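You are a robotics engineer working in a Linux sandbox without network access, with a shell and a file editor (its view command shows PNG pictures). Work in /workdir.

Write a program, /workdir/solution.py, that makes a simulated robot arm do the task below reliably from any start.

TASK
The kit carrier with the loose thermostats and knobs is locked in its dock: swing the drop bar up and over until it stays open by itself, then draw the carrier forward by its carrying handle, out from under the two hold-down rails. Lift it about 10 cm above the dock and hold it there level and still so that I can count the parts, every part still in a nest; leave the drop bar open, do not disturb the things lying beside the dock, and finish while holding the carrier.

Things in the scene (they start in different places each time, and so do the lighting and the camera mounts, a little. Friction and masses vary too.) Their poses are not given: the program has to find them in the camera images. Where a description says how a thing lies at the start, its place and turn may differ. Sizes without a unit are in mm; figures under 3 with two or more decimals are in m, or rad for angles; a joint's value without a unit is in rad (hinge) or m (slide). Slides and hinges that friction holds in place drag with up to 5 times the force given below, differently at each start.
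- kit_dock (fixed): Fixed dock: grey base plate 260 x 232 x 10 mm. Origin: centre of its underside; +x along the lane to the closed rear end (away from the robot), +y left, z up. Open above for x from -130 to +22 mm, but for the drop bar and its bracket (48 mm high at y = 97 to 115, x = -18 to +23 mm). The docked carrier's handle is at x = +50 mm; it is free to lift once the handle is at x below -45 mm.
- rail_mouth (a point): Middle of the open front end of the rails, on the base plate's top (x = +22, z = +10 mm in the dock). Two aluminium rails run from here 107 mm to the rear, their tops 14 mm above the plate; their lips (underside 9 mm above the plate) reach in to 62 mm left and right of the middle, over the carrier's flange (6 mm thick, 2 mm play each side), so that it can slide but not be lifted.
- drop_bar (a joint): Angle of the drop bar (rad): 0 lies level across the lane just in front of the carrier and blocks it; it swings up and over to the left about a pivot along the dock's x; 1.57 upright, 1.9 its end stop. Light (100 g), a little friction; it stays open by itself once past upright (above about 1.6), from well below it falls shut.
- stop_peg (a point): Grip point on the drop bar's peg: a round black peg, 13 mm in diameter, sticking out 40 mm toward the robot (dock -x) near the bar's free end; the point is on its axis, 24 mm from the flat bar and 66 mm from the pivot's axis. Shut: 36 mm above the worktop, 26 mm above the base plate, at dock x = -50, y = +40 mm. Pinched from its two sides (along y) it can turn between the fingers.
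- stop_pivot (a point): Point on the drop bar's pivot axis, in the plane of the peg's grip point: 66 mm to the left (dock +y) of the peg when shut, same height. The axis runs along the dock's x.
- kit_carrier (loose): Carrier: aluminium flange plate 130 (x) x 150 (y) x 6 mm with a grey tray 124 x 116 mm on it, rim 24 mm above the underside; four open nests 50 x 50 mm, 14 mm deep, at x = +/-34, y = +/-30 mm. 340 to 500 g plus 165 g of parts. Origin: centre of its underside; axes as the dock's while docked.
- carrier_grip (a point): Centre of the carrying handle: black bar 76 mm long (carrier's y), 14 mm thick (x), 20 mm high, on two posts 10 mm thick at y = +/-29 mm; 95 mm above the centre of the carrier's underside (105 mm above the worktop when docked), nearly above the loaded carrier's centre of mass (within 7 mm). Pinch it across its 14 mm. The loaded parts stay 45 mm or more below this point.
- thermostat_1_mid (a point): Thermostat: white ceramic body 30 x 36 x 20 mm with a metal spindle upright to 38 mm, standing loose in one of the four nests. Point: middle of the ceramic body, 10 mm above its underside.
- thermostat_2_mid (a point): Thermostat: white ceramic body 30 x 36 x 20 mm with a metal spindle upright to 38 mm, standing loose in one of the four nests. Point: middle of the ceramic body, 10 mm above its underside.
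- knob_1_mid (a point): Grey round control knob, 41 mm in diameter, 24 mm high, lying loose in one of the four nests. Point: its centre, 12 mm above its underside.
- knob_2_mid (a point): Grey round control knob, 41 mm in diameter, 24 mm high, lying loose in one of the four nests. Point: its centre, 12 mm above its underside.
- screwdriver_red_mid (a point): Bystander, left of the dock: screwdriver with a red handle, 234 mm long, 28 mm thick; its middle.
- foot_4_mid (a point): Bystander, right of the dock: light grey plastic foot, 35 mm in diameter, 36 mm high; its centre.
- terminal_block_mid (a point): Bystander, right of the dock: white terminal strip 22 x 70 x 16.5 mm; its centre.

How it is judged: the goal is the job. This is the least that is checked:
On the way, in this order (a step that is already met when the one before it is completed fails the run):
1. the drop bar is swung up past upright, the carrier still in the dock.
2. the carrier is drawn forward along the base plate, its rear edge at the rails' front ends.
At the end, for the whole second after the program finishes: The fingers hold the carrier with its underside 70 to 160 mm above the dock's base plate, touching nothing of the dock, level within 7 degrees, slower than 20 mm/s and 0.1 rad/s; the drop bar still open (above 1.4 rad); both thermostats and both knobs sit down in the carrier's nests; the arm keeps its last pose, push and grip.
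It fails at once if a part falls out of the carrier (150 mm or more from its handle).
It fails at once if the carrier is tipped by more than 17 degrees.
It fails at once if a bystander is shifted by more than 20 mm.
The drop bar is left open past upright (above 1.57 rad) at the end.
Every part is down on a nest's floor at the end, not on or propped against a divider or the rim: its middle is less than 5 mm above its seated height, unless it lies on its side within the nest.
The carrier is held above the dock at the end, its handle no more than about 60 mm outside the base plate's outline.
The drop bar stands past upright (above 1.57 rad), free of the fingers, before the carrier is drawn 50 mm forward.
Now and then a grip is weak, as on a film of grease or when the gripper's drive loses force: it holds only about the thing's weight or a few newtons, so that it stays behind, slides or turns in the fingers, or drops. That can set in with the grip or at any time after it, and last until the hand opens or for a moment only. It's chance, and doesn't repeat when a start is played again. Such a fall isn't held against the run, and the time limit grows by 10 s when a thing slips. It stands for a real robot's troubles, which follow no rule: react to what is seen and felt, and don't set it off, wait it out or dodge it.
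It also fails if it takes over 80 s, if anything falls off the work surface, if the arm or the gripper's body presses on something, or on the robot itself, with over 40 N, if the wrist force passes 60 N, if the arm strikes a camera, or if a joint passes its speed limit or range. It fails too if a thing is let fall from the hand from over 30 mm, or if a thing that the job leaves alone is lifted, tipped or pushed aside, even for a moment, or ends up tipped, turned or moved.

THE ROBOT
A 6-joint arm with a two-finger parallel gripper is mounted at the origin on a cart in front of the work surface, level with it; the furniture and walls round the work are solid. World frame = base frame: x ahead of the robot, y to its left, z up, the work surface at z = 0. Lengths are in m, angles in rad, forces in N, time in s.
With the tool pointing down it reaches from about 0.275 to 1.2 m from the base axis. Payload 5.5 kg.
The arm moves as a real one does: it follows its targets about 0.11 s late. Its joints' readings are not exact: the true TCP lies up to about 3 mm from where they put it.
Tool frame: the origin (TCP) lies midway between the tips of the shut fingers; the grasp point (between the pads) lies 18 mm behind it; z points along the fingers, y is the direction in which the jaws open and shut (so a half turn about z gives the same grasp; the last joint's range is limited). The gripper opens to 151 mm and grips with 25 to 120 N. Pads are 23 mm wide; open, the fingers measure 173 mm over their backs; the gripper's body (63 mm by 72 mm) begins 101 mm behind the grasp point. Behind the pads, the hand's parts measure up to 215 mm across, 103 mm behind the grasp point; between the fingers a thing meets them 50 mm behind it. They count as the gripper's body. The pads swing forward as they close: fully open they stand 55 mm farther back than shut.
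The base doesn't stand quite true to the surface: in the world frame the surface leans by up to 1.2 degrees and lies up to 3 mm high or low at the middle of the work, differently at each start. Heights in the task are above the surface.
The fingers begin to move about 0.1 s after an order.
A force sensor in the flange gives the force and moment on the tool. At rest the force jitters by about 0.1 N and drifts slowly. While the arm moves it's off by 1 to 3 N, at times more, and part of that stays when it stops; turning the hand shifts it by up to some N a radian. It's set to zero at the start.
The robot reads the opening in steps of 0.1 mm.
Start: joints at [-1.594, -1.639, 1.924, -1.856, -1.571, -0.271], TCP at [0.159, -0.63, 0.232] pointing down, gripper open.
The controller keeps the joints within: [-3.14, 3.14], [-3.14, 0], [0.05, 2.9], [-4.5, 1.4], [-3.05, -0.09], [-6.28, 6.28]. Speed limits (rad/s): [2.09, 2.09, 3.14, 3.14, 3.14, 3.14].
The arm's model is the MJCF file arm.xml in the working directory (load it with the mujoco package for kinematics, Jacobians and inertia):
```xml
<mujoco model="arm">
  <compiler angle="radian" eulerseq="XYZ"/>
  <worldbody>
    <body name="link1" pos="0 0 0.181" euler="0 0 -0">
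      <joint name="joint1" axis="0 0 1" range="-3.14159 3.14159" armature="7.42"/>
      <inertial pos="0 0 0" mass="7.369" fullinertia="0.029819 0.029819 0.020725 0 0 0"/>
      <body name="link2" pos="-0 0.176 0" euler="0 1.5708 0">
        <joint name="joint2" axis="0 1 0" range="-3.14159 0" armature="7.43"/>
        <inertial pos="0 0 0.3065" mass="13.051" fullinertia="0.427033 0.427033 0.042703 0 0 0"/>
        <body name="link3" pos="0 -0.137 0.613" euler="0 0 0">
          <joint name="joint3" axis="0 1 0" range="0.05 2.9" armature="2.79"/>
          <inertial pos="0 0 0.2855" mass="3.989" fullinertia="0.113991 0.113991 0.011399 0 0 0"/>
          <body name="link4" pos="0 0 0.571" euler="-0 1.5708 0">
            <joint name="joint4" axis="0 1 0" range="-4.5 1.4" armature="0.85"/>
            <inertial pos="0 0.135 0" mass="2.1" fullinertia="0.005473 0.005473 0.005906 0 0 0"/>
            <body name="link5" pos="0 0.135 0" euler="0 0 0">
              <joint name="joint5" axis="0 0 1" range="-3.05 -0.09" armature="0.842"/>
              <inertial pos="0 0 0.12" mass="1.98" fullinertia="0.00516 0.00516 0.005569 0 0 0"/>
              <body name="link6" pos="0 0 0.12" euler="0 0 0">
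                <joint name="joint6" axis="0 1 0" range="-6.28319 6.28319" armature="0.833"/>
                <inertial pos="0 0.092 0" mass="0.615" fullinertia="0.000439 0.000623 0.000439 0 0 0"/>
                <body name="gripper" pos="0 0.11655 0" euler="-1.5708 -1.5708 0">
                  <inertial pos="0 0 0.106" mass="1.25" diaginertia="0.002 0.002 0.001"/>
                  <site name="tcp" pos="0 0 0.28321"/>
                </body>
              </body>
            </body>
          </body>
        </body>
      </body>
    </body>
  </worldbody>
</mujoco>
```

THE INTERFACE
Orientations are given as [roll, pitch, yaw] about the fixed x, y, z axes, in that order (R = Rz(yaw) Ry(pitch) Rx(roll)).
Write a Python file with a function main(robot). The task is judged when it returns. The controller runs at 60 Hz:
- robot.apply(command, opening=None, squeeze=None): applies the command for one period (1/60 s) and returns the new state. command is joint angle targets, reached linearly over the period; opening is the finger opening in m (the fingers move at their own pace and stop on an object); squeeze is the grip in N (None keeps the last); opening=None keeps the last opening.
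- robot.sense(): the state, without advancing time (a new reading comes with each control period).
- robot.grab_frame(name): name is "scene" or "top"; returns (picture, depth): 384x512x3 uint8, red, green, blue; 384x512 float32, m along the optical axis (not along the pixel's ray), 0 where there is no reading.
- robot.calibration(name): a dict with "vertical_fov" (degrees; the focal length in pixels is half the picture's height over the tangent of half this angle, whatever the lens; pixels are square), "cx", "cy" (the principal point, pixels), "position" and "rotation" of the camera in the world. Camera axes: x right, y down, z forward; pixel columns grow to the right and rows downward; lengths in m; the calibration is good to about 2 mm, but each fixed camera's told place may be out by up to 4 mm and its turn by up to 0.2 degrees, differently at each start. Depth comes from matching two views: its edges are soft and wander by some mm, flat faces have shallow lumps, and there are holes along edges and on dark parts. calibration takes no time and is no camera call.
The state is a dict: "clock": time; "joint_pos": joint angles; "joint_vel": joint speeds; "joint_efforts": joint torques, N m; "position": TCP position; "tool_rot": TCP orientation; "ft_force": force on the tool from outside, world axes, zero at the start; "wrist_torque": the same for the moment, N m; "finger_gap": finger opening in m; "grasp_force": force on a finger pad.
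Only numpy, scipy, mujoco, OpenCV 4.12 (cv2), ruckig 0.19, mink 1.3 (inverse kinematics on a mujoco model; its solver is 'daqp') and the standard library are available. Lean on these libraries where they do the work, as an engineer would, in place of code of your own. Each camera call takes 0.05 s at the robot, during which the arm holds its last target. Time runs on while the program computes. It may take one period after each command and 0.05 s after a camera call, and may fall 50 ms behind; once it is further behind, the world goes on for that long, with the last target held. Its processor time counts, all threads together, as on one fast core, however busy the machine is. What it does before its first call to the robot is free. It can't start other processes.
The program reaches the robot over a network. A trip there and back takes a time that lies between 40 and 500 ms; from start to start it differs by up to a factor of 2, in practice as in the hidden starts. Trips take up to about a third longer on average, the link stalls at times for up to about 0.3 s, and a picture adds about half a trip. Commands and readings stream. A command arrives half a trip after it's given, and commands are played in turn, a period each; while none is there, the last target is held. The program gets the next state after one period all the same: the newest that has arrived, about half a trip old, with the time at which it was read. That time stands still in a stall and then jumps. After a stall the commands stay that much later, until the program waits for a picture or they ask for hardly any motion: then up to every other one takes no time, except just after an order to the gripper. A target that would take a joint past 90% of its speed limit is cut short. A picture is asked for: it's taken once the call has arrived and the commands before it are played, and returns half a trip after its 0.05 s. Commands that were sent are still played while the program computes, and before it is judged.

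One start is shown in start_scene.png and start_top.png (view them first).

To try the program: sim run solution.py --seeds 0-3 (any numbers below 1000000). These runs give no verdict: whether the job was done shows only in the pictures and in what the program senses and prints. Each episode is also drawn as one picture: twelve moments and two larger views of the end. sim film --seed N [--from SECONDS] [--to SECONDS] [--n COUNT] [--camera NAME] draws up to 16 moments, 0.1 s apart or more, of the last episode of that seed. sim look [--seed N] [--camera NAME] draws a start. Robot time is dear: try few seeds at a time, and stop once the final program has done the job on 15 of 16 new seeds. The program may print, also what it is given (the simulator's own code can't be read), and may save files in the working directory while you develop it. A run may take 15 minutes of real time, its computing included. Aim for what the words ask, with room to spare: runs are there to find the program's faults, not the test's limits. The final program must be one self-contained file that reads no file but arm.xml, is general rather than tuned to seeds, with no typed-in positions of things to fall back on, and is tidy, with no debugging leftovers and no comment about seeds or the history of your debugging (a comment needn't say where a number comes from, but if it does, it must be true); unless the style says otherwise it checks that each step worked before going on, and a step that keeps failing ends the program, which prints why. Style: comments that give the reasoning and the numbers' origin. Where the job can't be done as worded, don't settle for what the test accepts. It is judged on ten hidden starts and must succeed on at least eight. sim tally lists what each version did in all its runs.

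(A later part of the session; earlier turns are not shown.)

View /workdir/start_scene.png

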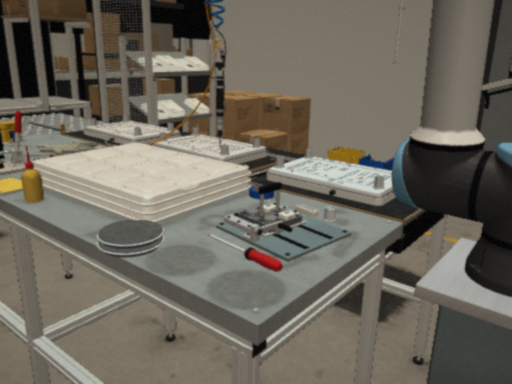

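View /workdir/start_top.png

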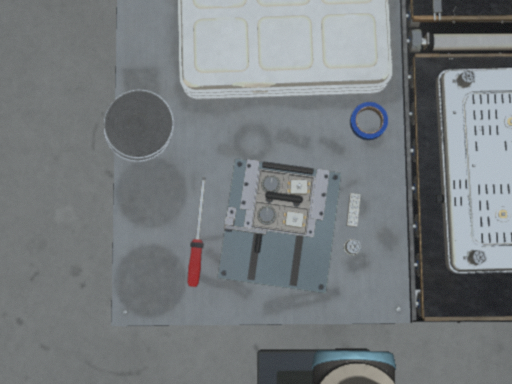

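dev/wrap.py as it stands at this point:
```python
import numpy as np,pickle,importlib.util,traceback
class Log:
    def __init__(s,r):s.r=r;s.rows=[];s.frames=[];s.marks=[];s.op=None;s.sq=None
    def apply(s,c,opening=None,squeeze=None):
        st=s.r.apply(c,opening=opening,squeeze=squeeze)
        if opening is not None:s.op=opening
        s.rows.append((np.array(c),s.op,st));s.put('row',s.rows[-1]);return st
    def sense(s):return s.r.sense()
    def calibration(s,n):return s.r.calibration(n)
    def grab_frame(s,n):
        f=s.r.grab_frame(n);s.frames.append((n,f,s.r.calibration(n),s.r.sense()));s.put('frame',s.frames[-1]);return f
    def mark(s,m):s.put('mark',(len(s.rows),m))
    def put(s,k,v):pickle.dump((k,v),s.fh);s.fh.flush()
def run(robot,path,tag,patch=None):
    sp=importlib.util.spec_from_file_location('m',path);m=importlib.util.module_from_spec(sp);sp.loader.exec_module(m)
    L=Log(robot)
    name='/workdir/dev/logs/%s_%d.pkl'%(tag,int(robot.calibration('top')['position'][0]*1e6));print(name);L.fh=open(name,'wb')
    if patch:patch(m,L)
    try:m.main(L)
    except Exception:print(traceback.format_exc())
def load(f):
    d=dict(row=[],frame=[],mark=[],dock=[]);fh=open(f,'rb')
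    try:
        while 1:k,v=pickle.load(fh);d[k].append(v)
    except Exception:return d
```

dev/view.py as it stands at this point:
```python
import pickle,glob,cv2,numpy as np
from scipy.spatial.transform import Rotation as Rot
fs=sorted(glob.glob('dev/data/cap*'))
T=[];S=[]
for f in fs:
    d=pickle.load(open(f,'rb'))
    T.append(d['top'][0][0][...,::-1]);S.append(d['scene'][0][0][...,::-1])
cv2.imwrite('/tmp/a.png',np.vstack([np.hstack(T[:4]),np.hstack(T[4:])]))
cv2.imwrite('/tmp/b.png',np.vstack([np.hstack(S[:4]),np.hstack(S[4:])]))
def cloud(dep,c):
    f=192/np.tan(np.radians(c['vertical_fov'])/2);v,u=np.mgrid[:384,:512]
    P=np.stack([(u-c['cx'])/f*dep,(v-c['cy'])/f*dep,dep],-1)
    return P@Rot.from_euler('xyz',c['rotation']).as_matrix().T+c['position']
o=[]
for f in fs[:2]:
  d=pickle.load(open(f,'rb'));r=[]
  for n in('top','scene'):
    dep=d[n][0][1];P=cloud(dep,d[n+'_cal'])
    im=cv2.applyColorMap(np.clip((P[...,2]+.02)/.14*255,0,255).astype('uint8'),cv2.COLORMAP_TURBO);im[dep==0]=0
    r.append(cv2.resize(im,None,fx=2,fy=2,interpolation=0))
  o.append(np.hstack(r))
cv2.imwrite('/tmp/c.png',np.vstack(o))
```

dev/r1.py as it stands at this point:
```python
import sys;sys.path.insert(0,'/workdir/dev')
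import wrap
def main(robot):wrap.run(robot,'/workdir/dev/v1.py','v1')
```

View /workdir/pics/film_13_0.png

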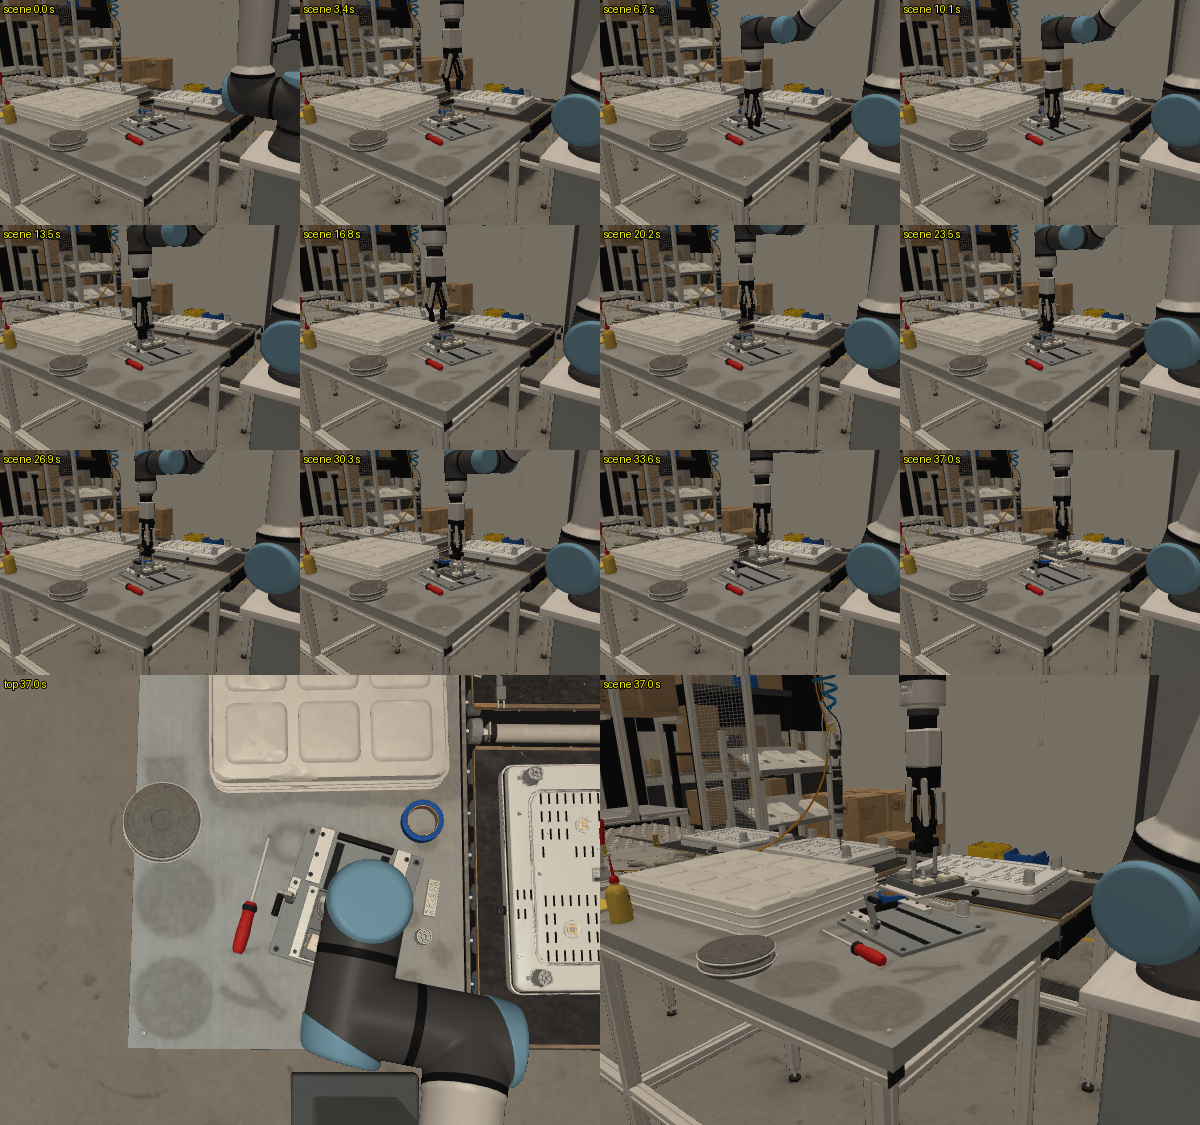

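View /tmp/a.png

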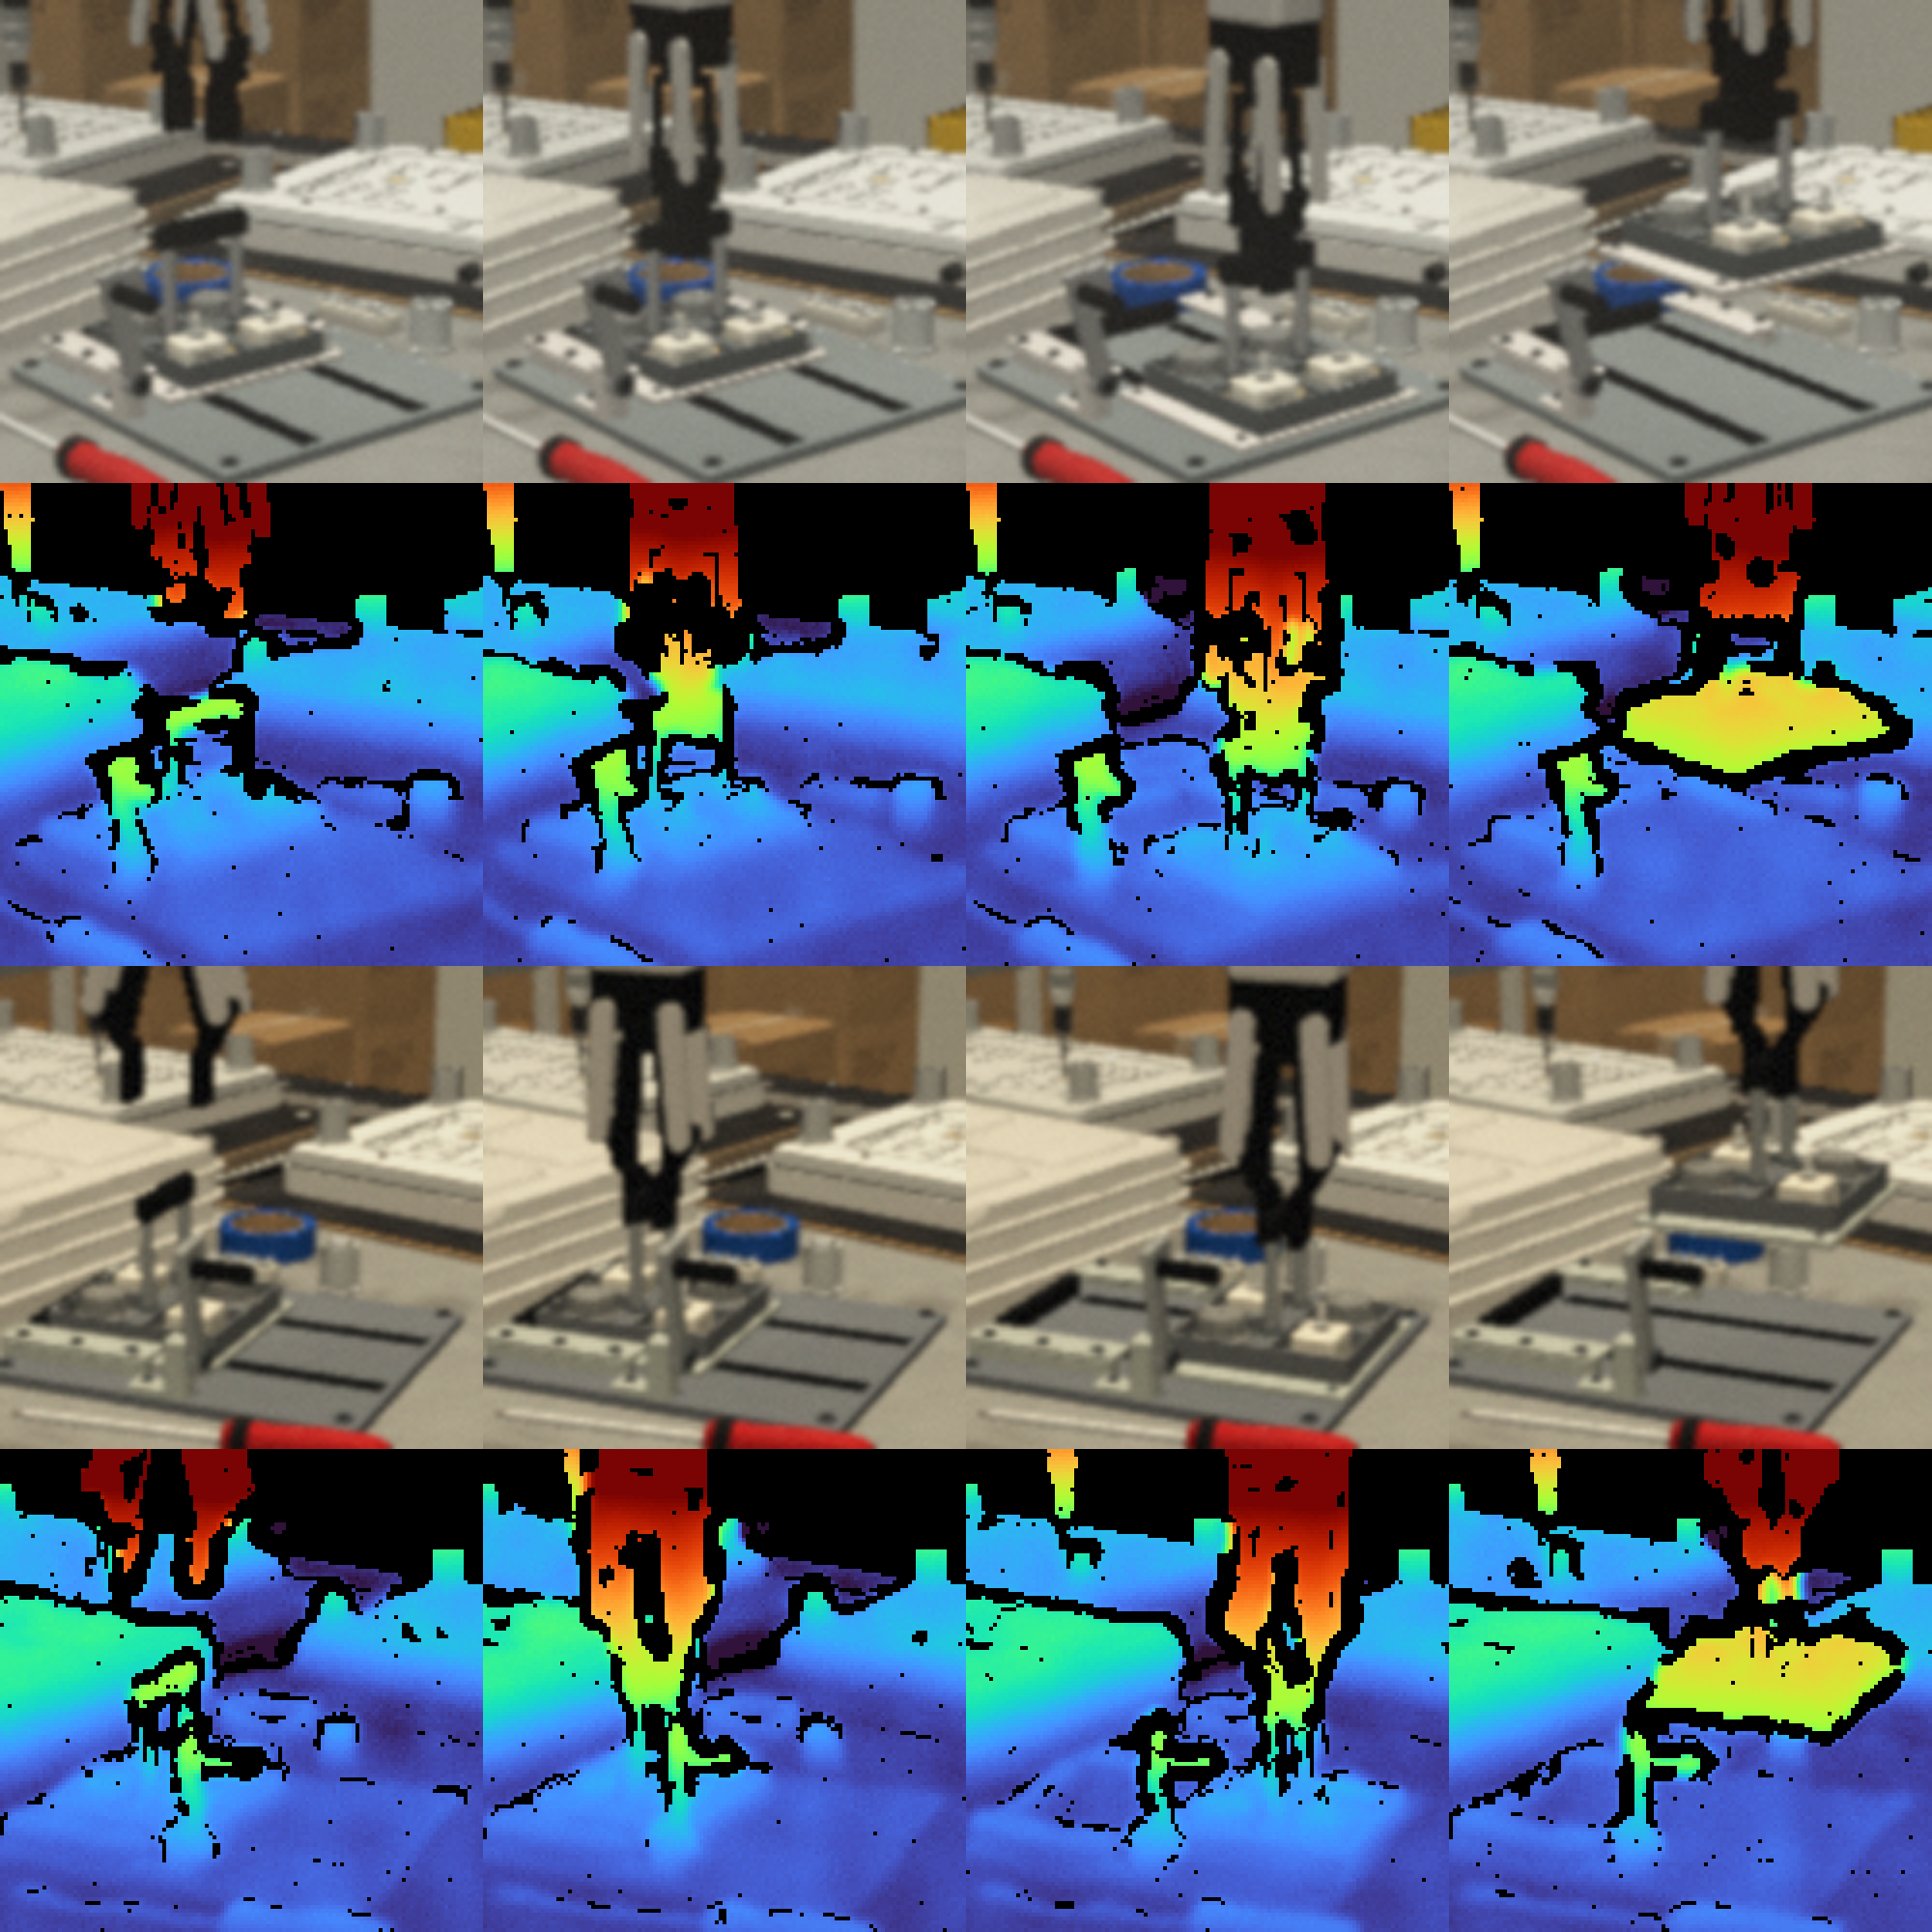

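```bash
cd /workdir; cat > solution.py <<'E'
"""Open the dock's drop bar, draw the kit carrier out and hold it up level.

The cameras place the dock to within about a centimetre of where the arm finds
it, and the arm is stiff, so both grips are centred by touch. Force readings
arrive some tenths of a second late: motion that may meet something is made in
steps too small to overload the wrist, or slowly.

Lengths are in metres; positions are in the dock's frame unless called "world".
"""
from itertools import product

import cv2
import mink
import mujoco
import numpy as np
from ruckig import InputParameter, Ruckig, Trajectory
from scipy.optimize import least_squares
from scipy.spatial.transform import Rotation

DT = 1 / 60
MM = 1e-3
X, Y, Z = np.eye(3)

# Geometry from the task description.
PLATE_TOP = 10 * MM
RAIL_MOUTH_X = 22 * MM
PEG = np.array([-50, 40, 36]) * MM      # grip point with the bar shut
PEG_WIDTH = 13 * MM
PEG_ARM = 66 * MM
PIVOT = PEG + PEG_ARM * Y
HANDLE_HEIGHT = 95 * MM                 # above the carrier's underside
HANDLE_WIDTH = 14 * MM
FLANGE_HALF = np.array([65, 75]) * MM
LIFT = 100 * MM

# The ten dark screw heads on plate and rails, measured in top-camera pictures.
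SCREWS = MM * np.array([*product((118, -118), (104, -104), [11]),
                        *product((115, 75, 35), (83.5, -83.5), [25])])

STIFFNESS = 8 / MM      # N/m at the fingertips, measured against peg and handle
APPROACH_GAP = 45 * MM  # 15 mm of room on each side of peg or handle
PEG_SQUEEZE = 25        # N, the least there is: the peg must turn in the pads
HANDLE_SQUEEZE = 80     # N, keeps the carrier square to the pads
EMPTY_GAP = 5 * MM      # peg and handle read 10 to 13 mm when squeezed
CLEAR_HEIGHT = 170 * MM  # fingertips 50 mm over the handle and the open bar
DRAWN_X = -68 * MM      # handle 23 mm past "free to lift", still over the plate
TRIES = 4


class Setback(Exception):
    """A step did not work; it may be tried again."""


class Failure(Exception):
    """The job cannot go on."""


class Frame:
    """A rigid pose: origin and axes in the parent frame."""

    def __init__(self, origin, axes):
        self.origin, self.axes = np.array(origin, float), axes

    def to_parent(self, points):
        return points @ self.axes.T + self.origin

    def to_local(self, points):
        return (points - self.origin) @ self.axes


def turn(axis, angle):
    return Rotation.from_rotvec(axis * angle).as_matrix()


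# ---------------------------------------------------------------- vision

class View:
    """One picture with its depth and camera model."""

    def __init__(self, robot, name, shift=0.0):
        cal = robot.calibration(name)
        picture, self.depth = robot.grab_frame(name)
        self.grey = picture.astype(np.float32).mean(axis=2)
        # In the logarithm a contrast is the same under any lighting.
        self.log = np.log(self.grey + 5)
        self.focal = len(picture) / 2 / np.tan(np.radians(cal["vertical_fov"]) / 2)
        self.centre = np.array([cal["cx"], cal["cy"]]) + shift
        self.pose = Frame(cal["position"], Rotation.from_euler("xyz", cal["rotation"]).as_matrix())

    def cloud(self):
        """World points of all pixels that have a depth."""
        rows, cols = np.nonzero(self.depth)
        rays = np.c_[(np.c_[cols, rows] - self.centre) / self.focal, np.ones(len(rows))]
        return self.pose.to_parent(rays * self.depth[rows, cols, None])

    def project(self, points):
        seen = self.pose.to_local(points)
        return seen[..., :2] / seen[..., 2:] * self.focal + self.centre

    def sample(self, points):
        """Log brightness at a two-dimensional array of world points."""
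        pixels = self.project(points).astype(np.float32)
        return cv2.remap(self.log, pixels, None, cv2.INTER_LINEAR, borderMode=cv2.BORDER_REPLICATE)

    def dark_spot(self, pixel):
        """Centre of the screw head near a pixel (a head is about 5 pixels wide)."""
        for _ in range(5):
            col, row = np.clip(np.round(pixel), 5, np.array(self.grey.shape[::-1]) - 6).astype(int)
            rows, cols = np.mgrid[row - 5:row + 6, col - 5:col + 6]
            patch = self.grey[rows, cols]
            radius = np.hypot(cols - col, rows - row) if abs(pixel - [col, row]).max() > 1 \
                else np.hypot(cols - pixel[0], rows - pixel[1])
            surround = np.percentile(patch[(radius > 2.5) & (radius < 4)], 30)
            weight = np.clip(0.93 * surround - patch, 0, None) * (radius < 3.2)
            if not weight.any():
                break
            pixel = np.array([np.average(cols, weights=weight), np.average(rows, weights=weight)])
        return pixel


# The dark marks below are in mm. Strips and rear stop were measured in the
# top camera's pictures; the handle's size is the task's.

def lane_marks(x, y):
    """Wear strips and screws on the open front half of the plate."""
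    marks = (abs(abs(y) - 45) < 7) & (x > -125) & (x < -20)
    return marks | (np.hypot(x + 118, abs(y) - 104) < 5)


def dock_marks(x, y):
    marks = lane_marks(x, y) | ((abs(x - 123) < 6) & (abs(y) < 55))
    for screw in SCREWS / MM:
        marks |= np.hypot(x - screw[0], y - screw[1]) < 5
    return marks


def handle_marks(x, y):
    return (abs(x) < 7.5) & (abs(y) < 38)


def match(view, frame, centre, reach, marks, window, step, yaws=(0.0,)):
    """Find a pattern of dark marks on the level plane through `centre`.

    The pattern, cut to `window` (x0, x1, y0, y1), is shifted by up to `reach`
    (x, y) in steps of `step`, all in mm. Returns score, position and yaw.
    """
    def grid(margin):
        return np.mgrid[window[0] - margin[0]:window[1] + margin[0]:step,
                        window[2] - margin[1]:window[3] + margin[1]:step]

    x, y = grid(reach)
    plan = view.sample(frame.to_parent(centre + MM * np.dstack([x, y, 0 * x])))
    # The black-hat keeps dark things under 27 mm wide and drops the shading.
    dark = cv2.morphologyEx(plan, cv2.MORPH_BLACKHAT, np.ones((27 // step, 27 // step)))
    x, y = grid((0, 0))
    found = []
    for yaw in yaws:
        cos, sin = np.cos(yaw), np.sin(yaw)
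        pattern = marks(cos * x + sin * y, cos * y - sin * x).astype(np.float32)
        _, score, _, (col, row) = cv2.minMaxLoc(cv2.matchTemplate(dark, pattern, cv2.TM_CCOEFF_NORMED))
        found.append((score, row * step - reach[0], col * step - reach[1], yaw))
    score, dx, dy, yaw = max(found)
    return score, centre + MM * np.array([dx, dy, 0]), yaw


def fit_worktop(view, near):
    """Slopes in x and y, and height at `near`, of the worktop in the world."""
    points = view.cloud()
    points = points[(abs(points[:, 2]) < 25 * MM) & (np.hypot(*(points - near)[:, :2].T) < 0.3)]
    terms = np.c_[(points - near)[:, :2], np.ones(len(points))]
    keep = np.ones(len(points), bool)
    for limit in MM * np.array([8, 5, 4, 3, 3, 3, 3]):
        plane = np.linalg.lstsq(terms[keep], points[keep, 2], rcond=None)[0]
        above = points[:, 2] - terms @ plane
        keep = (above < limit) & (above > -2 * limit)  # clutter lies only on top
    return plane


def find_dock(top, scene):
    """The dock's frame in the world: lean from depth, the rest from its screws."""
    axis = top.pose.axes[:, 2]
    middle = top.pose.origin + axis * (PLATE_TOP - top.pose.origin[2]) / axis[2]
    score, rough, yaw = match(top, Frame([0, 0, 0], np.eye(3)), middle, (270, 360), dock_marks,
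                              (-180, 180, -180, 180), 3, np.radians(np.arange(-48, 49, 1.5)))
    if score < 0.4:
        raise Setback(f"the dock is not in the top picture (match {score:.2f})")
    plane = np.mean([fit_worktop(view, rough) for view in (top, scene)], axis=0)
    lean = Rotation.align_vectors([[-plane[0], -plane[1], 1]], [Z])[0].as_matrix()

    def dock(pose):
        return Frame(pose[:3], lean @ turn(Z, pose[3]))

    def screw_pixels(pose):
        return top.project(dock(pose).to_parent(SCREWS))

    pose = np.array([*rough[:2], 0, yaw])
    for _ in range(2):
        seen = np.array([top.dark_spot(pixel) for pixel in screw_pixels(pose)])
        fit = least_squares(lambda p: (screw_pixels(p) - seen).ravel(), pose, loss="soft_l1", f_scale=0.3)
        pose = fit.x
    if fit.fun.std() > 0.6:
        raise Setback(f"the dock's screws do not fit (by {fit.fun.std():.1f} pixels)")
    # Three heights, each good to about 3 mm: the screws' scale, depth, and the nominal 0.
    pose[2] = np.mean([pose[2], plane[2], 0.0])
    return dock(pose)


def scene_shift(scene, dock):
    """Pixel shift that makes the scene camera agree with the dock as found."""
    plate = PLATE_TOP * Z
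    score, seen, _ = match(scene, dock, plate, (30, 30), lane_marks, (-128, -72, -114, 114), 1)
    if score < 0.4:
        raise Setback(f"the scene camera does not show the dock (match {score:.2f})")
    lane = -100 * MM * X
    return scene.project(dock.to_parent(seen + lane)) - scene.project(dock.to_parent(plate + lane))


def find_handle(top, dock):
    """Grip point and yaw of the handle of the carrier standing on the plate."""
    # The search ends at x = 70 mm, short of the rear stop, which looks alike.
    centre = np.array([-30 * MM, 0, PLATE_TOP + HANDLE_HEIGHT + 5 * MM])
    score, point, yaw = match(top, dock, centre, (100, 60), handle_marks, (-35, 35, -50, 50), 1,
                              np.radians(np.arange(-30, 31, 1.0)))
    points = dock.to_local(top.cloud())
    near = points[np.hypot(*(points - point)[:, :2].T) < 40 * MM]
    if score < 0.5 or np.sum(near[:, 2] > 70 * MM) < 10:
        raise Setback(f"no upright carrier on the dock (match {score:.2f})")
    return point - 5 * MM * Z, yaw


def bar_angle(scene, dock):
    """The drop bar's angle if it stands within about 40 degrees of upright, else 0."""
    x, y, z = (dock.to_local(scene.cloud()) - PIVOT).T
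    # Peg and outer end of the bar, higher than bracket, tray and parts.
    on_bar = (x > -25 * MM) & (x < 40 * MM) & (z > 40 * MM) & (abs(y) < 50 * MM) & (np.hypot(y, z) < 95 * MM)
    if on_bar.sum() < 15:
        return 0.0
    return float(np.median(np.arctan2(z, -y)[on_bar]))


def outline_contrast(scene, dock, grips, yaw, rolls):
    """How well carriers with the given grip points and rolls fit the picture.

    From the scene camera the tray's left and front walls are dark bands over
    the bright flange, whatever lies behind the carrier.
    """
    along = np.linspace(-1, 1, 20)[:, None]
    left, front = along * 58 * X + 58 * Y, along * 54 * Y - 62 * X
    flange = np.r_[left + [0, 6, 6], front + [-2.5, 0, 5.5]]
    wall = np.r_[left + 11 * Z, front + 11 * Z]
    model = MM * np.r_[flange, wall] - HANDLE_HEIGHT * Z
    axes = turn(Z, yaw) @ Rotation.from_rotvec(np.outer(rolls, X)).as_matrix()
    points = model @ axes.transpose(0, 2, 1) + grips[:, None]
    bright, dark = np.split(scene.sample(dock.to_parent(points)), 2, axis=1)
    return np.tanh(bright - dark).mean(axis=1)


def fit_carrier(scene, dock, grip, yaw, ranges):
    """Offset from `grip` and roll (about the jaws' axis) of the carrier as seen.

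    `ranges` bounds the search in x, y, z (mm) and roll (degrees). One camera
    cannot tell all four apart, so the caller pins those it knows.
    """
    best = np.zeros(4)
    for step in (2.0, 0.25):
        trials = best + np.array(list(product(*(np.arange(lo, hi + step / 2, step) for lo, hi in ranges))))
        scores = outline_contrast(scene, dock, grip + MM * trials[:, :3], yaw, np.radians(trials[:, 3]))
        best = trials[scores.argmax()]
        ranges = [(-step, step) if hi > lo else (0, 0) for lo, hi in ranges]
    if scores.max() < 0.25:
        raise Setback("the carrier is not where the hand should have it")
    return MM * best[:3], np.radians(best[3])


# ---------------------------------------------------------------- motion

def profile(length, speed, acceleration):
    """Fractions of a jerk-limited move from rest to rest, one for each period."""
    if length < 1e-6:
        return [1.0]
    move, trajectory = InputParameter(1), Trajectory(1)
    move.current_position, move.target_position = [0.0], [length]
    move.max_velocity, move.max_acceleration, move.max_jerk = [speed], [acceleration], [6 * acceleration]
    Ruckig(1).calculate(move, trajectory)
    times = np.append(np.arange(DT, trajectory.duration, DT), trajectory.duration)
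    return [trajectory.at_time(t)[0][0] / length for t in times]


class Arm:
    """Moves the hand in the dock's frame, fingers square to the plate."""

    def __init__(self, robot, model, dock, lag):
        self.robot, self.dock, self.lag = robot, dock, lag
        self.kinematics = mink.Configuration(model)
        self.goal = mink.FrameTask("tcp", "site", position_cost=1.0, orientation_cost=1.0)
        self.state = robot.sense()
        self.joints = np.array(self.state["joint_pos"])
        self.target, self.yaw = self.position, 0.0  # at yaw 0 the jaws open along y
        self.force_zero = np.zeros(3)

    @property
    def position(self):
        return self.dock.to_local(np.array(self.state["position"]))

    @property
    def force(self):
        return self.state["ft_force"] @ self.dock.axes - self.force_zero

    @property
    def gap(self):
        return self.state["finger_gap"]

    def solve(self, point, yaw):
        axes = self.dock.axes @ turn(Z, yaw) @ turn(X, np.pi)
        self.goal.set_target(mink.SE3.from_rotation_and_translation(
            mink.SO3.from_matrix(axes), self.dock.to_parent(point)))
        self.kinematics.update(self.joints)
        for _ in range(200):
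            if np.linalg.norm(self.goal.compute_error(self.kinematics)) < 1e-6:
                return self.kinematics.q.copy()
            change = mink.solve_ik(self.kinematics, [self.goal], 1.0, "daqp", damping=1e-6)
            # Short steps keep the elbow and the wrist on their present sides.
            self.kinematics.integrate_inplace(change / max(1.0, abs(change).max() / 0.2), 1.0)
        raise Failure("the dock is out of the arm's reach")

    def tick(self, **gripper):
        """One period; tells whether a new reading came with it."""
        before = self.state["clock"]
        self.state = self.robot.apply(self.joints, **gripper)
        return self.state["clock"] > before

    def step_to(self, point):
        self.target, self.joints = point, self.solve(point, self.yaw)
        self.tick()

    def travel(self, point, yaw):
        """Free move in joint space, at about half the joints' speed limits."""
        start, end = self.joints, self.solve(point, yaw)
        shares = np.array([1, 1, 1, 1.5, 1.5, 1.5])
        for u in profile(max(abs(end - start) / shares), 1.0, 2.0):
            self.joints = start + u * (end - start)
            self.tick()
        self.target, self.yaw = point, yaw

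    def move(self, point, speed, watch=lambda: None):
        """Straight move; `watch` is called each period and may raise a Setback."""
        start = self.target
        for u in profile(np.linalg.norm(point - start), speed, max(0.15, 3 * speed)):
            self.step_to(start + u * (point - start))
            watch()

    def mean_force(self):
        forces = []
        while len(forces) < 5:
            if self.tick():
                forces.append(self.force)
        return np.mean(forces, axis=0)

    def settle(self, watch=lambda: None):
        """Wait until the readings show the arm at rest after the last command."""
        # Only new readings count, so a stall of the link lengthens the wait.
        waited = 0.0
        while waited < self.lag or (abs(self.state["joint_vel"]).max() > 0.005 and waited < self.lag + 1.5):
            waited += DT * self.tick()
            watch()

    def tare(self):
        """Turning the hand shifts the force reading by up to 15 N, as measured."""
        self.force_zero = self.force_zero + self.mean_force()

    def fingers(self, opening, squeeze=None):
        """Order the fingers and wait until they are there or press as ordered."""
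        self.tick(opening=opening, squeeze=squeeze)
        waited = 0.0
        while waited < self.lag + 1.0:
            waited += DT * self.tick()
            if abs(self.gap - opening) < 0.6 * MM or (squeeze and self.state["grasp_force"] > 0.9 * squeeze):
                break

    def watch_force(self, limit=25):
        if np.linalg.norm(self.force) > limit:
            pushed = np.linalg.norm(self.force)
            self.move(self.position + self.force / STIFFNESS, 0.05)
            raise Setback(f"the hand met a force of {pushed:.0f} N")

    def descend(self, point):
        """Bring the open fingers down from the clear height round a thing."""
        self.move(point, 0.1, lambda: self.watch_force(30))
        self.settle(lambda: self.watch_force(30))
        self.tare()

    def pinch(self, width, squeeze):
        """Close on a thing that cannot give way, centring the hand on it.

        The fingers close even when only one touches, bending the arm aside, so
        they go in by 2.5 mm each at a time: at most 20 N at this stiffness.
        """
        jaw = turn(Z, self.yaw) @ Y
        for room in MM * np.array([9, 6.5, 4, 1.5]):
            self.fingers(width + 2 * room)
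            push = self.mean_force() @ jaw
            if abs(push) > 2:
                self.move(self.target + jaw * (np.sign(push) * room + push / STIFFNESS), 0.03)
                self.settle()
                break
        self.fingers(0.0, squeeze)
        for _ in range(4):
            self.mean_force()  # the first readings carry the jolt of closing
            push = self.mean_force() @ jaw
            if abs(push) < 3:
                break
            self.move(self.target + jaw * push / STIFFNESS, 0.03)
            self.settle()
        if not EMPTY_GAP < self.gap < width + 4 * MM:
            raise Setback(f"the fingers closed to {self.gap / MM:.1f} mm on a thing of {width / MM:.0f} mm")

    def let_go(self):
        """Open the fingers and rise to the clear height."""
        self.tick(squeeze=PEG_SQUEEZE)
        self.fingers(APPROACH_GAP)
        self.move(np.append(self.target[:2], max(self.target[2], CLEAR_HEIGHT)), 0.15)


# ---------------------------------------------------------------- the job

class Job:
    def __init__(self, robot):
        self.robot = robot
        model = mujoco.MjModel.from_xml_path("arm.xml")
        trip = self.attempt("finding the dock", self.survey)
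        # A picture takes a trip there and back; the arm follows 0.11 s late.
        self.arm = Arm(robot, model, self.dock, lag=trip + 0.11)
        self.camera_error = np.zeros(3)  # where the arm feels things, less where they are seen

    def attempt(self, name, step, recover=lambda: None):
        for _ in range(TRIES):
            try:
                return step()
            except Setback as setback:
                print(f"{self.robot.sense()['clock']:.1f} s, {name}: {setback}")
                recover()
        raise Failure(f"{name} failed {TRIES} times")

    def survey(self):
        """Find dock and handle; returns the time that a picture takes."""
        top = View(self.robot, "top")
        start = self.robot.sense()["clock"]
        scene = View(self.robot, "scene")
        trip = np.clip(self.robot.sense()["clock"] - start, 0.2, 0.8)
        self.dock = find_dock(top, scene)
        self.shift = scene_shift(scene, self.dock)
        self.handle = find_handle(top, self.dock)
        return trip

    def scene(self):
        return View(self.robot, "scene", self.shift)

    def check_bar(self, scene):
        angle = bar_angle(scene, self.dock)
        if angle == 0:
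            raise Setback("the drop bar is shut")
        if angle < 1.57:
            raise Failure(f"the drop bar stands at {angle:.2f} rad, short of upright")
        return angle

    def open_bar(self):
        arm = self.arm
        # 3 mm toward the peg's tip keeps the pads off the flat bar. The fingertips
        # stop 7 mm over the plate, to have the peg deep in the pads.
        grip = np.array([PEG[0] - 3 * MM, PEG[1], PLATE_TOP + 7 * MM]) + self.camera_error
        arm.tick(opening=APPROACH_GAP, squeeze=PEG_SQUEEZE)
        arm.travel(np.append(grip[:2], CLEAR_HEIGHT), 0.0)
        arm.descend(grip)
        arm.pinch(PEG_WIDTH, PEG_SQUEEZE)
        self.camera_error[1] = arm.target[1] - PEG[1]
        self.swing()
        arm.let_go()
        self.hover_over_handle()
        arm.settle()
        self.check_bar(self.scene())

    def swing(self):
        """Carry the peg round the pivot to 1.82 rad: well past 1.6, short of the stop.

        Until the bar is nearly upright, the peg does not spin between the rubber
        pads but rolls down the one that pushes it. The hand rises by that much
        more than the circle, or the bar would wedge against its pivot; what
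        force is left along the bar is yielded to sideways.
        """
        arm, end = self.arm, 1.82
        rolling_radius, rolling_end = 6 * MM, 1.4  # the peg sinks a little into the pads
        yield_time = 2.5 * arm.lag                 # slow enough not to ring with the lag
        pivot = arm.target + PEG_ARM * Y
        give, paused = 0.0, 0.0
        for u in profile(end * PEG_ARM, 0.03, 0.15):
            angle = end * u
            point = pivot + PEG_ARM * np.array([0, -np.cos(angle), np.sin(angle)])
            point[2] += rolling_radius * min(angle, rolling_end)
            while True:
                outward = (arm.position - pivot) * [0, 1, 1]
                outward /= np.linalg.norm(outward)
                give += (arm.force @ outward) * outward[1] / STIFFNESS * DT / yield_time
                arm.step_to(point + give * Y)
                if arm.gap < EMPTY_GAP:
                    raise Setback("the peg slipped out of the fingers")
                if np.linalg.norm(arm.force) < 25:
                    break
                paused += DT
                if paused > 4:
                    raise Setback("the drop bar binds")
        arm.settle()

    def hover_over_handle(self):
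        point, yaw = self.handle
        # Aiming 3 mm forward lets the rear finger touch first: the carrier can
        # slide that way, whereas the other way it meets the rear stop.
        point = point + self.camera_error - 3 * MM * X
        self.arm.travel(np.append(point[:2], CLEAR_HEIGHT), yaw + np.pi / 2)

    def watch_grip(self):
        arm = self.arm
        if arm.gap < EMPTY_GAP:
            raise Setback("the handle slipped out of the fingers")
        if arm.state["grasp_force"] < 0.3 * HANDLE_SQUEEZE:
            raise Setback(f"the grip fell to {arm.state['grasp_force']:.0f} N")
        arm.watch_force()

    def grip_handle(self):
        arm = self.arm
        # The pads' middle, 18 mm behind the fingertips, goes on the handle's.
        arm.descend(np.append(arm.target[:2], self.handle[0][2] - 19 * MM))
        arm.pinch(HANDLE_WIDTH, HANDLE_SQUEEZE)
        # Closing pads swing forward and press the carrier down. Take that off,
        # and 3 N of its weight of 5 to 6.5 N, so that it slides lightly.
        ease = np.clip((arm.force[2] + 3) / STIFFNESS, 0, 2.5 * MM)
        arm.move(arm.target + ease * Z, 0.01, self.watch_grip)

    def draw(self):
        """Slide the carrier clear of the rails; returns its grip point as seen."""
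        arm, yaw = self.arm, self.handle[1]
        ahead = min(0.0, DRAWN_X - arm.target[0])
        rear_reach = FLANGE_HALF @ [np.cos(yaw), abs(np.sin(yaw))]
        for _ in range(2):
            arm.move(arm.target + ahead * X, 0.04, self.watch_grip)
            arm.settle(self.watch_grip)
            grip = np.append((arm.target - self.camera_error)[:2], PLATE_TOP + HANDLE_HEIGHT)
            grip += fit_carrier(self.scene(), self.dock, grip, yaw, [(-20, 20), (-10, 10), (0, 0), (0, 0)])[0]
            clearance = RAIL_MOUTH_X - grip[0] - rear_reach
            if clearance > 10 * MM:
                return grip
            ahead = clearance - 20 * MM
        raise Setback("the carrier does not come clear of the rails")

    def check_hold(self, grip):
        """See that the carrier hangs as it was gripped; returns picture, sag and roll."""
        self.arm.settle(self.watch_grip)
        return self.look_at_hold(grip)

    def look_at_hold(self, grip):
        scene = self.scene()
        expected = grip + self.arm.target - self.set_down_point
        offset, roll = fit_carrier(scene, self.dock, expected, self.handle[1],
                                   [(0, 0), (0, 0), (-30, 6), (-12, 12)])
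        sag = -offset[2]
        # The lowest corner is the first to land if the carrier is put back.
        self.hang = sag + FLANGE_HALF[1] * abs(np.sin(roll))
        if sag > 6 * MM or abs(roll) > np.radians(3.5):
            raise Setback(f"the carrier slid {sag / MM:.0f} mm and turned {np.degrees(roll):.0f} degrees in the fingers")
        return scene, sag, roll

    def lift(self, grip):
        arm = self.arm
        # A short lift first: a poor grip shows while a fall is still harmless.
        arm.move(self.set_down_point + 12 * MM * Z, 0.03, self.watch_grip)
        self.check_hold(grip)
        # 60 mm/s with gentle ramps leaves the parts sitting in their nests.
        arm.move(self.set_down_point + LIFT * Z, 0.06, self.watch_grip)
        _, first_sag, first_roll = self.check_hold(grip)
        scene, sag, roll = self.look_at_hold(grip)
        if abs(sag - first_sag) > 1.5 * MM or abs(roll - first_roll) > np.radians(1.5):
            raise Setback("the carrier is creeping in the fingers")
        weight = -arm.mean_force()[2]
        self.watch_grip()
        print(f"holding {weight:.1f} N, {(LIFT - sag) / MM:.0f} mm over the plate, rolled "
              f"{np.degrees(roll):.1f} degrees; drop bar at {bar_angle(scene, self.dock):.2f} rad")

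    def take_carrier(self):
        self.set_down_point, self.hang = None, 0.0
        self.grip_handle()
        grip = self.draw()
        self.set_down_point = self.arm.target
        self.lift(grip)

    def put_back(self):
        """Stand the carrier on the plate if the fingers still have it in the air."""
        arm = self.arm
        if self.set_down_point is None:
            return

        def watch_landing():
            if arm.gap < EMPTY_GAP:
                raise Setback("dropped")
            if arm.force[2] > 2:
                arm.move(arm.position, 0.05)
                raise Setback("landed")

        try:
            watch_landing()
            near = self.set_down_point + (self.hang + 4 * MM) * Z
            if near[2] < arm.target[2]:
                arm.move(near, 0.08, watch_landing)
            arm.move(self.set_down_point, 0.008, watch_landing)
            arm.settle(watch_landing)
        except Setback:
            pass

    def start_over(self):
        """Let go of the carrier, clear the top camera's view and find it again."""
        arm = self.arm
        self.put_back()
        arm.let_go()
        # 0.6 rad about the base, back the way the arm came, is some 0.3 m aside.
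        over = self.dock.to_parent(np.append(arm.target[:2], max(arm.target[2], 0.22)))
        arm.travel(self.dock.to_local(turn(Z, -0.6) @ over), arm.yaw - 0.6)
        arm.settle()
        self.handle = self.attempt("finding the carrier", lambda: find_handle(View(self.robot, "top"), self.dock))
        self.hover_over_handle()

    def run(self):
        self.attempt("opening the drop bar", self.open_bar, self.arm.let_go)
        self.attempt("taking the carrier", self.take_carrier, self.start_over)


def main(robot):
    try:
        Job(robot).run()
    except Failure as failure:
        print(f"stopped: {failure}")
E
cat > dev/off.py <<'E'
import sys;sys.path[:0]=['dev','.'];import wrap,pickle,glob,time,numpy as np,solution as S
np.set_printoptions(precision=2,suppress=True,linewidth=200)
class R:
    def __init__(s,f,c):s.f,s.c=f,c
    def calibration(s,n):return s.c
    def grab_frame(s,n):return s.f
m0=S.match
def m(*a,**k):
    r=m0(*a,**k);print('%.2f'%r[0],end=' ');return r
S.match=m
o0=S.outline_contrast
def o(*a):
    r=o0(*a);S.last=r.max();return r
S.outline_contrast=o
for f in sorted(glob.glob('dev/data/cap*')):
  d=pickle.load(open(f,'rb'))
  for k in (0,1):
    t=time.process_time();top,sc=[S.View(R(d[n][k],d[n+'_cal']),n) for n in('top','scene')]
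    D=S.find_dock(top,sc);sh=S.scene_shift(sc,D);h=S.find_handle(top,D);t=time.process_time()-t;sc.centre+=sh
    print(D.origin*1e3,np.degrees(np.arctan2(D.axes[1,0],D.axes[0,0])).round(2),sh,h[0]*1e3,np.degrees(h[1]),S.bar_angle(sc,D),'%.2fs'%t)
for f in sorted(glob.glob('dev/logs/v1*')):
    d=wrap.load(f);V=[(S.View(R(fr,c),n),st) for n,fr,c,st in d['frame'] if n=='scene'];n,fr,c,st=d['frame'][0]
    D=S.find_dock(S.View(R(fr,c),n),V[0][0]);sh=S.scene_shift(V[0][0],D);print()
    for v,st in V:v.centre+=sh
    print([S.bar_angle(v,D) for v,_ in V])
    p=D.to_local(V[3][1]['position']);g=np.r_[p[:2],.105];of,_=S.fit_carrier(V[3][0],D,g,0,[(-20,20),(-10,10),(0,0),(0,0)]);print(g*1e3,of*1e3,S.last)
    for i in(3,4):
        of2,r=S.fit_carrier(V[i][0],D,g+of+D.to_local(V[i][1]['position'])-p,0,[(0,0),(0,0),(-30,6),(-12,12)]);print(of2*1e3,np.degrees(r),S.last)
E
python dev/off.py
```

```text
0.69 0.88 0.90 [607.72 129.7   -0.93] 15.4 [-1.14  0.28] [ 48.   1. 105.] 0.0 0.0 0.71s
0.68 0.87 0.90 [607.69 129.72  -0.86] 15.4 [-1.14  0.27] [ 48.   1. 105.] 0.0 0.0 1.01s
0.58 0.89 0.88 [595.23 142.71  -2.7 ] 2.85 [-1.93 -0.91] [ 48.   0. 105.] 0.0 0.0 0.95s
0.57 0.89 0.88 [595.21 142.68  -2.58] 2.87 [-1.93 -0.91] [ 48.   0. 105.] 0.0 0.0 1.12s
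0.72 0.89 0.91 [574.27  69.95   1.61] -16.75 [2.69 0.7 ] [ 50.   1. 105.] 0.0 0.0 0.91s
0.73 0.89 0.91 [574.3   69.94   1.49] -16.76 [2.69 0.7 ] [ 50.   1. 105.] 0.0 0.0 0.92s
0.73 0.90 0.91 [531.38 163.04  -0.4 ] -14.12 [0.49 2.41] [ 49.   1. 105.] 0.0 0.0 0.98s
0.73 0.90 0.91 [531.35 163.04  -0.38] -14.11 [0.5 2.4] [ 49.   1. 105.] 0.0 0.0 0.92s
0.68 0.90 0.89 [502.34 212.25   1.47] -4.16 [-2.9  -1.92] [ 50.   0. 105.] 0.0 0.0 0.95s
0.68 0.90 0.89 [502.34 212.25   1.55] -4.15 [-2.9  -1.91] [ 50.   0. 105.] 0.0 0.0 0.97s
0.61 0.89 0.90 [538.46 124.49  -0.12] -9.25 [0. 0.] [ 48.   1. 105.] 0.0 0.0 1.37s
0.61 0.89 0.90 [538.45 124.46  -0.12] -9.25 [0. 0.] [ 48.   1. 105.] 0.0 0.0 0.97s
0.54 0.89 0.85 [568.15 114.09  -1.68] -7.56 [-1.12 -1.36] [ 48.   0. 105.] 0.0 0.0 0.94s
0.54 0.89 0.85 [567.96 114.16  -1.5 ] -7.56 [-1.39 -1.26] [ 48.   0. 105.] 0.0 0.0 1.14s
0.68 0.88 0.90 [563.47 111.84  -0.34] -14.57 [ 0.14 -2.74] [ 49.   0. 105.] 0.0 0.0 0.92s
0.68 0.88 0.90 [563.49 111.83  -0.33] -14.58 [ 0.14 -2.75] [ 49.   0. 105.] 0.0 0.0 0.95s
0.72 0.89 
[0.0, 1.780567384931615, 1.7825147663016006, 1.741500741665437, 1.6209250547452343]
[-61.2   -0.03 105.  ] [-0.5   0.75  0.  ] 0.66412187
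[0.   0.   0.25] -0.7500000000000001 0.6659519
[ 0.    0.   -0.25] -0.5 0.6616048
0.69 0.87 
[0.0, 1.6764891303549634, 1.5935575123197976, 1.6376410799449017, 1.4151034454256566]
[-61.16   0.08 105.  ] [-2.    2.25  0.  ] 0.611616
[0.   0.   0.25] -0.5 0.61237955
[ 0.    0.   -0.75] -0.7500000000000001 0.6419314
```

```bash
cd /workdir; python - <<'E'
s=open('solution.py').read()
a=s.index('def bar_angle');b=s.index('def outline_contrast')
s=s[:a]+'''def bar_angle(scene, dock):
    """The drop bar's angle if it stands up, 0 if it lies shut."""
    # Depth tells whether anything stands over the bracket, but is too soft for the angle.
    x, y, z = (dock.to_local(scene.cloud()) - PIVOT).T
    if np.sum((abs(x - 10 * MM) < 35 * MM) & (abs(y - 10 * MM) < 40 * MM) & (abs(z - 60 * MM) < 25 * MM)) < 15:
        return 0.0
    # The peg is the darkest thing along its arc, and lighter just above and below.
    angles = np.arange(1.3, 2.0, 0.02)
    arc = PIVOT + PEG_ARM * np.c_[0 * angles, -np.cos(angles), np.sin(angles)]
    axis = arc[:, None] + np.outer(np.linspace(-13, 20, 12) * MM, X)
    band = {rise: scene.sample(dock.to_parent(axis + rise * MM * Z)).mean(axis=1) for rise in (-10, -4, 4, 10)}
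    return angles[np.argmax(band[-10] + band[10] - 2 * (band[-4] + band[4]))]


'''+s[b:]
s=s.replace("np.ones((27 // step, 27 // step)))\n","np.ones((27 // step, 27 // step)))\n    dark = np.minimum(dark, 0.6)  # black things must not outweigh the dark grey ones\n")
a=s.index("            col, row = np.clip(np.round(pixel)");b=s.index("            surround =")
s=s[:a]+'''            steps = np.arange(-5, 6)
            cols, rows = np.meshgrid(steps, steps)
            patch = cv2.getRectSubPix(self.grey, (11, 11), tuple(pixel))
            radius = np.hypot(cols, rows)
'''+s[b:]
s=s.replace('''        for _ in range(5):
            steps = np.arange(-5, 6)
            cols, rows = np.meshgrid(steps, steps)
            patch = cv2.getRectSubPix(self.grey, (11, 11), tuple(pixel))
            radius = np.hypot(cols, rows)
''','''        rows, cols = np.mgrid[-5:6, -5:6]
        radius = np.hypot(rows, cols)
        for _ in range(6):
            patch = cv2.getRectSubPix(self.grey, (11, 11), tuple(pixel))
''').replace("pixel = np.array([np.average(cols","pixel = pixel + np.array([np.average(cols")
open('solution.py','w').write(s)
E
python dev/off.py
cat > dev/r2.py <<'E'
import sys;sys.path.insert(0,'/workdir/dev')
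import wrap
def patch(m,L):
    f=m.find_dock
    def g(*a):
        D=f(*a);L.put('dock',(D.origin,D.axes));return D
    m.find_dock=g
    def mk(cls,n):
        o=getattr(cls,n)
        def w(s,*a,**k):
            L.mark(n);return o(s,*a,**k)
        setattr(cls,n,w)
    for n in('open_bar','swing','grip_handle','draw','lift','put_back','start_over','look_at_hold'):mk(m.Job,n)
    for n in('pinch','let_go'):mk(m.Arm,n)
def main(robot):wrap.run(robot,'/workdir/solution.py','s',patch)
E
```

```text
0.62 0.86 0.78 [607.44 129.71  -0.25] 15.4 [-0.89  0.46] [ 48.   1. 105.] -2.0 0.0 0.60s
0.62 0.86 0.78 [607.42 129.71  -0.18] 15.39 [-1.02  0.59] [ 48.   1. 105.] -2.0 0.0 0.88s
0.63 0.85 0.76 [595.   142.76  -2.18] 2.88 [-1.82 -0.7 ] [ 48.   0. 105.] 0.0 0.0 0.91s
0.63 0.85 0.76 [595.01 142.75  -2.13] 2.9 [-1.82 -0.7 ] [ 48.   0. 105.] 0.0 0.0 0.87s
0.62 0.87 0.82 [574.11  69.97   1.98] -16.74 [2.9  1.01] [ 50.   1. 105.] 0.0 0.0 0.85s
0.62 0.87 0.82 [574.1   69.97   1.95] -16.76 [2.9  1.01] [ 50.   1. 105.] 0.0 0.0 0.84s
0.69 0.83 0.81 [531.24 162.96   0.04] -14.12 [0.74 2.8 ] [ 50.   1. 105.] 0.0 0.0 0.85s
0.69 0.83 0.81 [531.21 162.96   0.07] -14.1 [1.03 2.93] [ 50.   1. 105.] 0.0 0.0 0.85s
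0.70 0.86 0.83 [502.18 212.21   2.06] -4.14 [-2.81 -1.65] [ 50.  -1. 105.] 0.0 0.0 0.83s
0.70 0.86 0.83 [502.17 212.19   2.18] -4.14 [-2.81 -1.65] [ 50.  -1. 105.] 0.0 0.0 0.85s
0.69 0.86 0.80 [538.35 124.48   0.19] -9.25 [0.02 0.22] [ 49.   1. 105.] 0.0 0.0 0.86s
0.69 0.86 0.80 [538.35 124.46   0.21] -9.25 [0.02 0.22] [ 49.   1. 105.] 0.0 0.0 0.86s
0.60 0.86 0.77 [567.88 114.1   -1.06] -7.57 [-1.08 -1.16] [ 48.   1. 105.] 0.0 0.0 0.86s
0.60 0.86 0.77 [567.75 114.16  -0.99] -7.57 [-1.35 -1.05] [ 48.   0. 105.] 0.0 0.0 0.86s
0.68 0.84 0.80 [563.39 111.83  -0.11] -14.57 [ 0.1  -2.52] [ 49.   0. 105.] 0.0 0.0 0.87s
0.68 0.84 0.80 [563.42 111.81  -0.13] -14.57 [ 0.11 -2.53] [ 49.   0. 105.] 0.0 0.0 0.88s
0.62 0.87 
[0.0, np.float64(1.8000000000000005), np.float64(1.8000000000000005), np.float64(1.8200000000000005), np.float64(1.8000000000000005)]
[-61.04  -0.01 105.  ] [-0.25  0.25  0.  ] 0.6641165
[0.   0.   0.25] -0.7500000000000001 0.6659899
[ 0.    0.   -0.25] -0.5 0.6611292
0.62 0.86 
[0.0, np.float64(1.8400000000000005), np.float64(1.8400000000000005), np.float64(1.8200000000000005), np.float64(1.8200000000000005)]
[-60.88  -0.01 105.  ] [-1.5  2.   0. ] 0.611292
[0.   0.   0.25] -0.5 0.6118064
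[ 0.  0. -1.] -0.5 0.64176047
```

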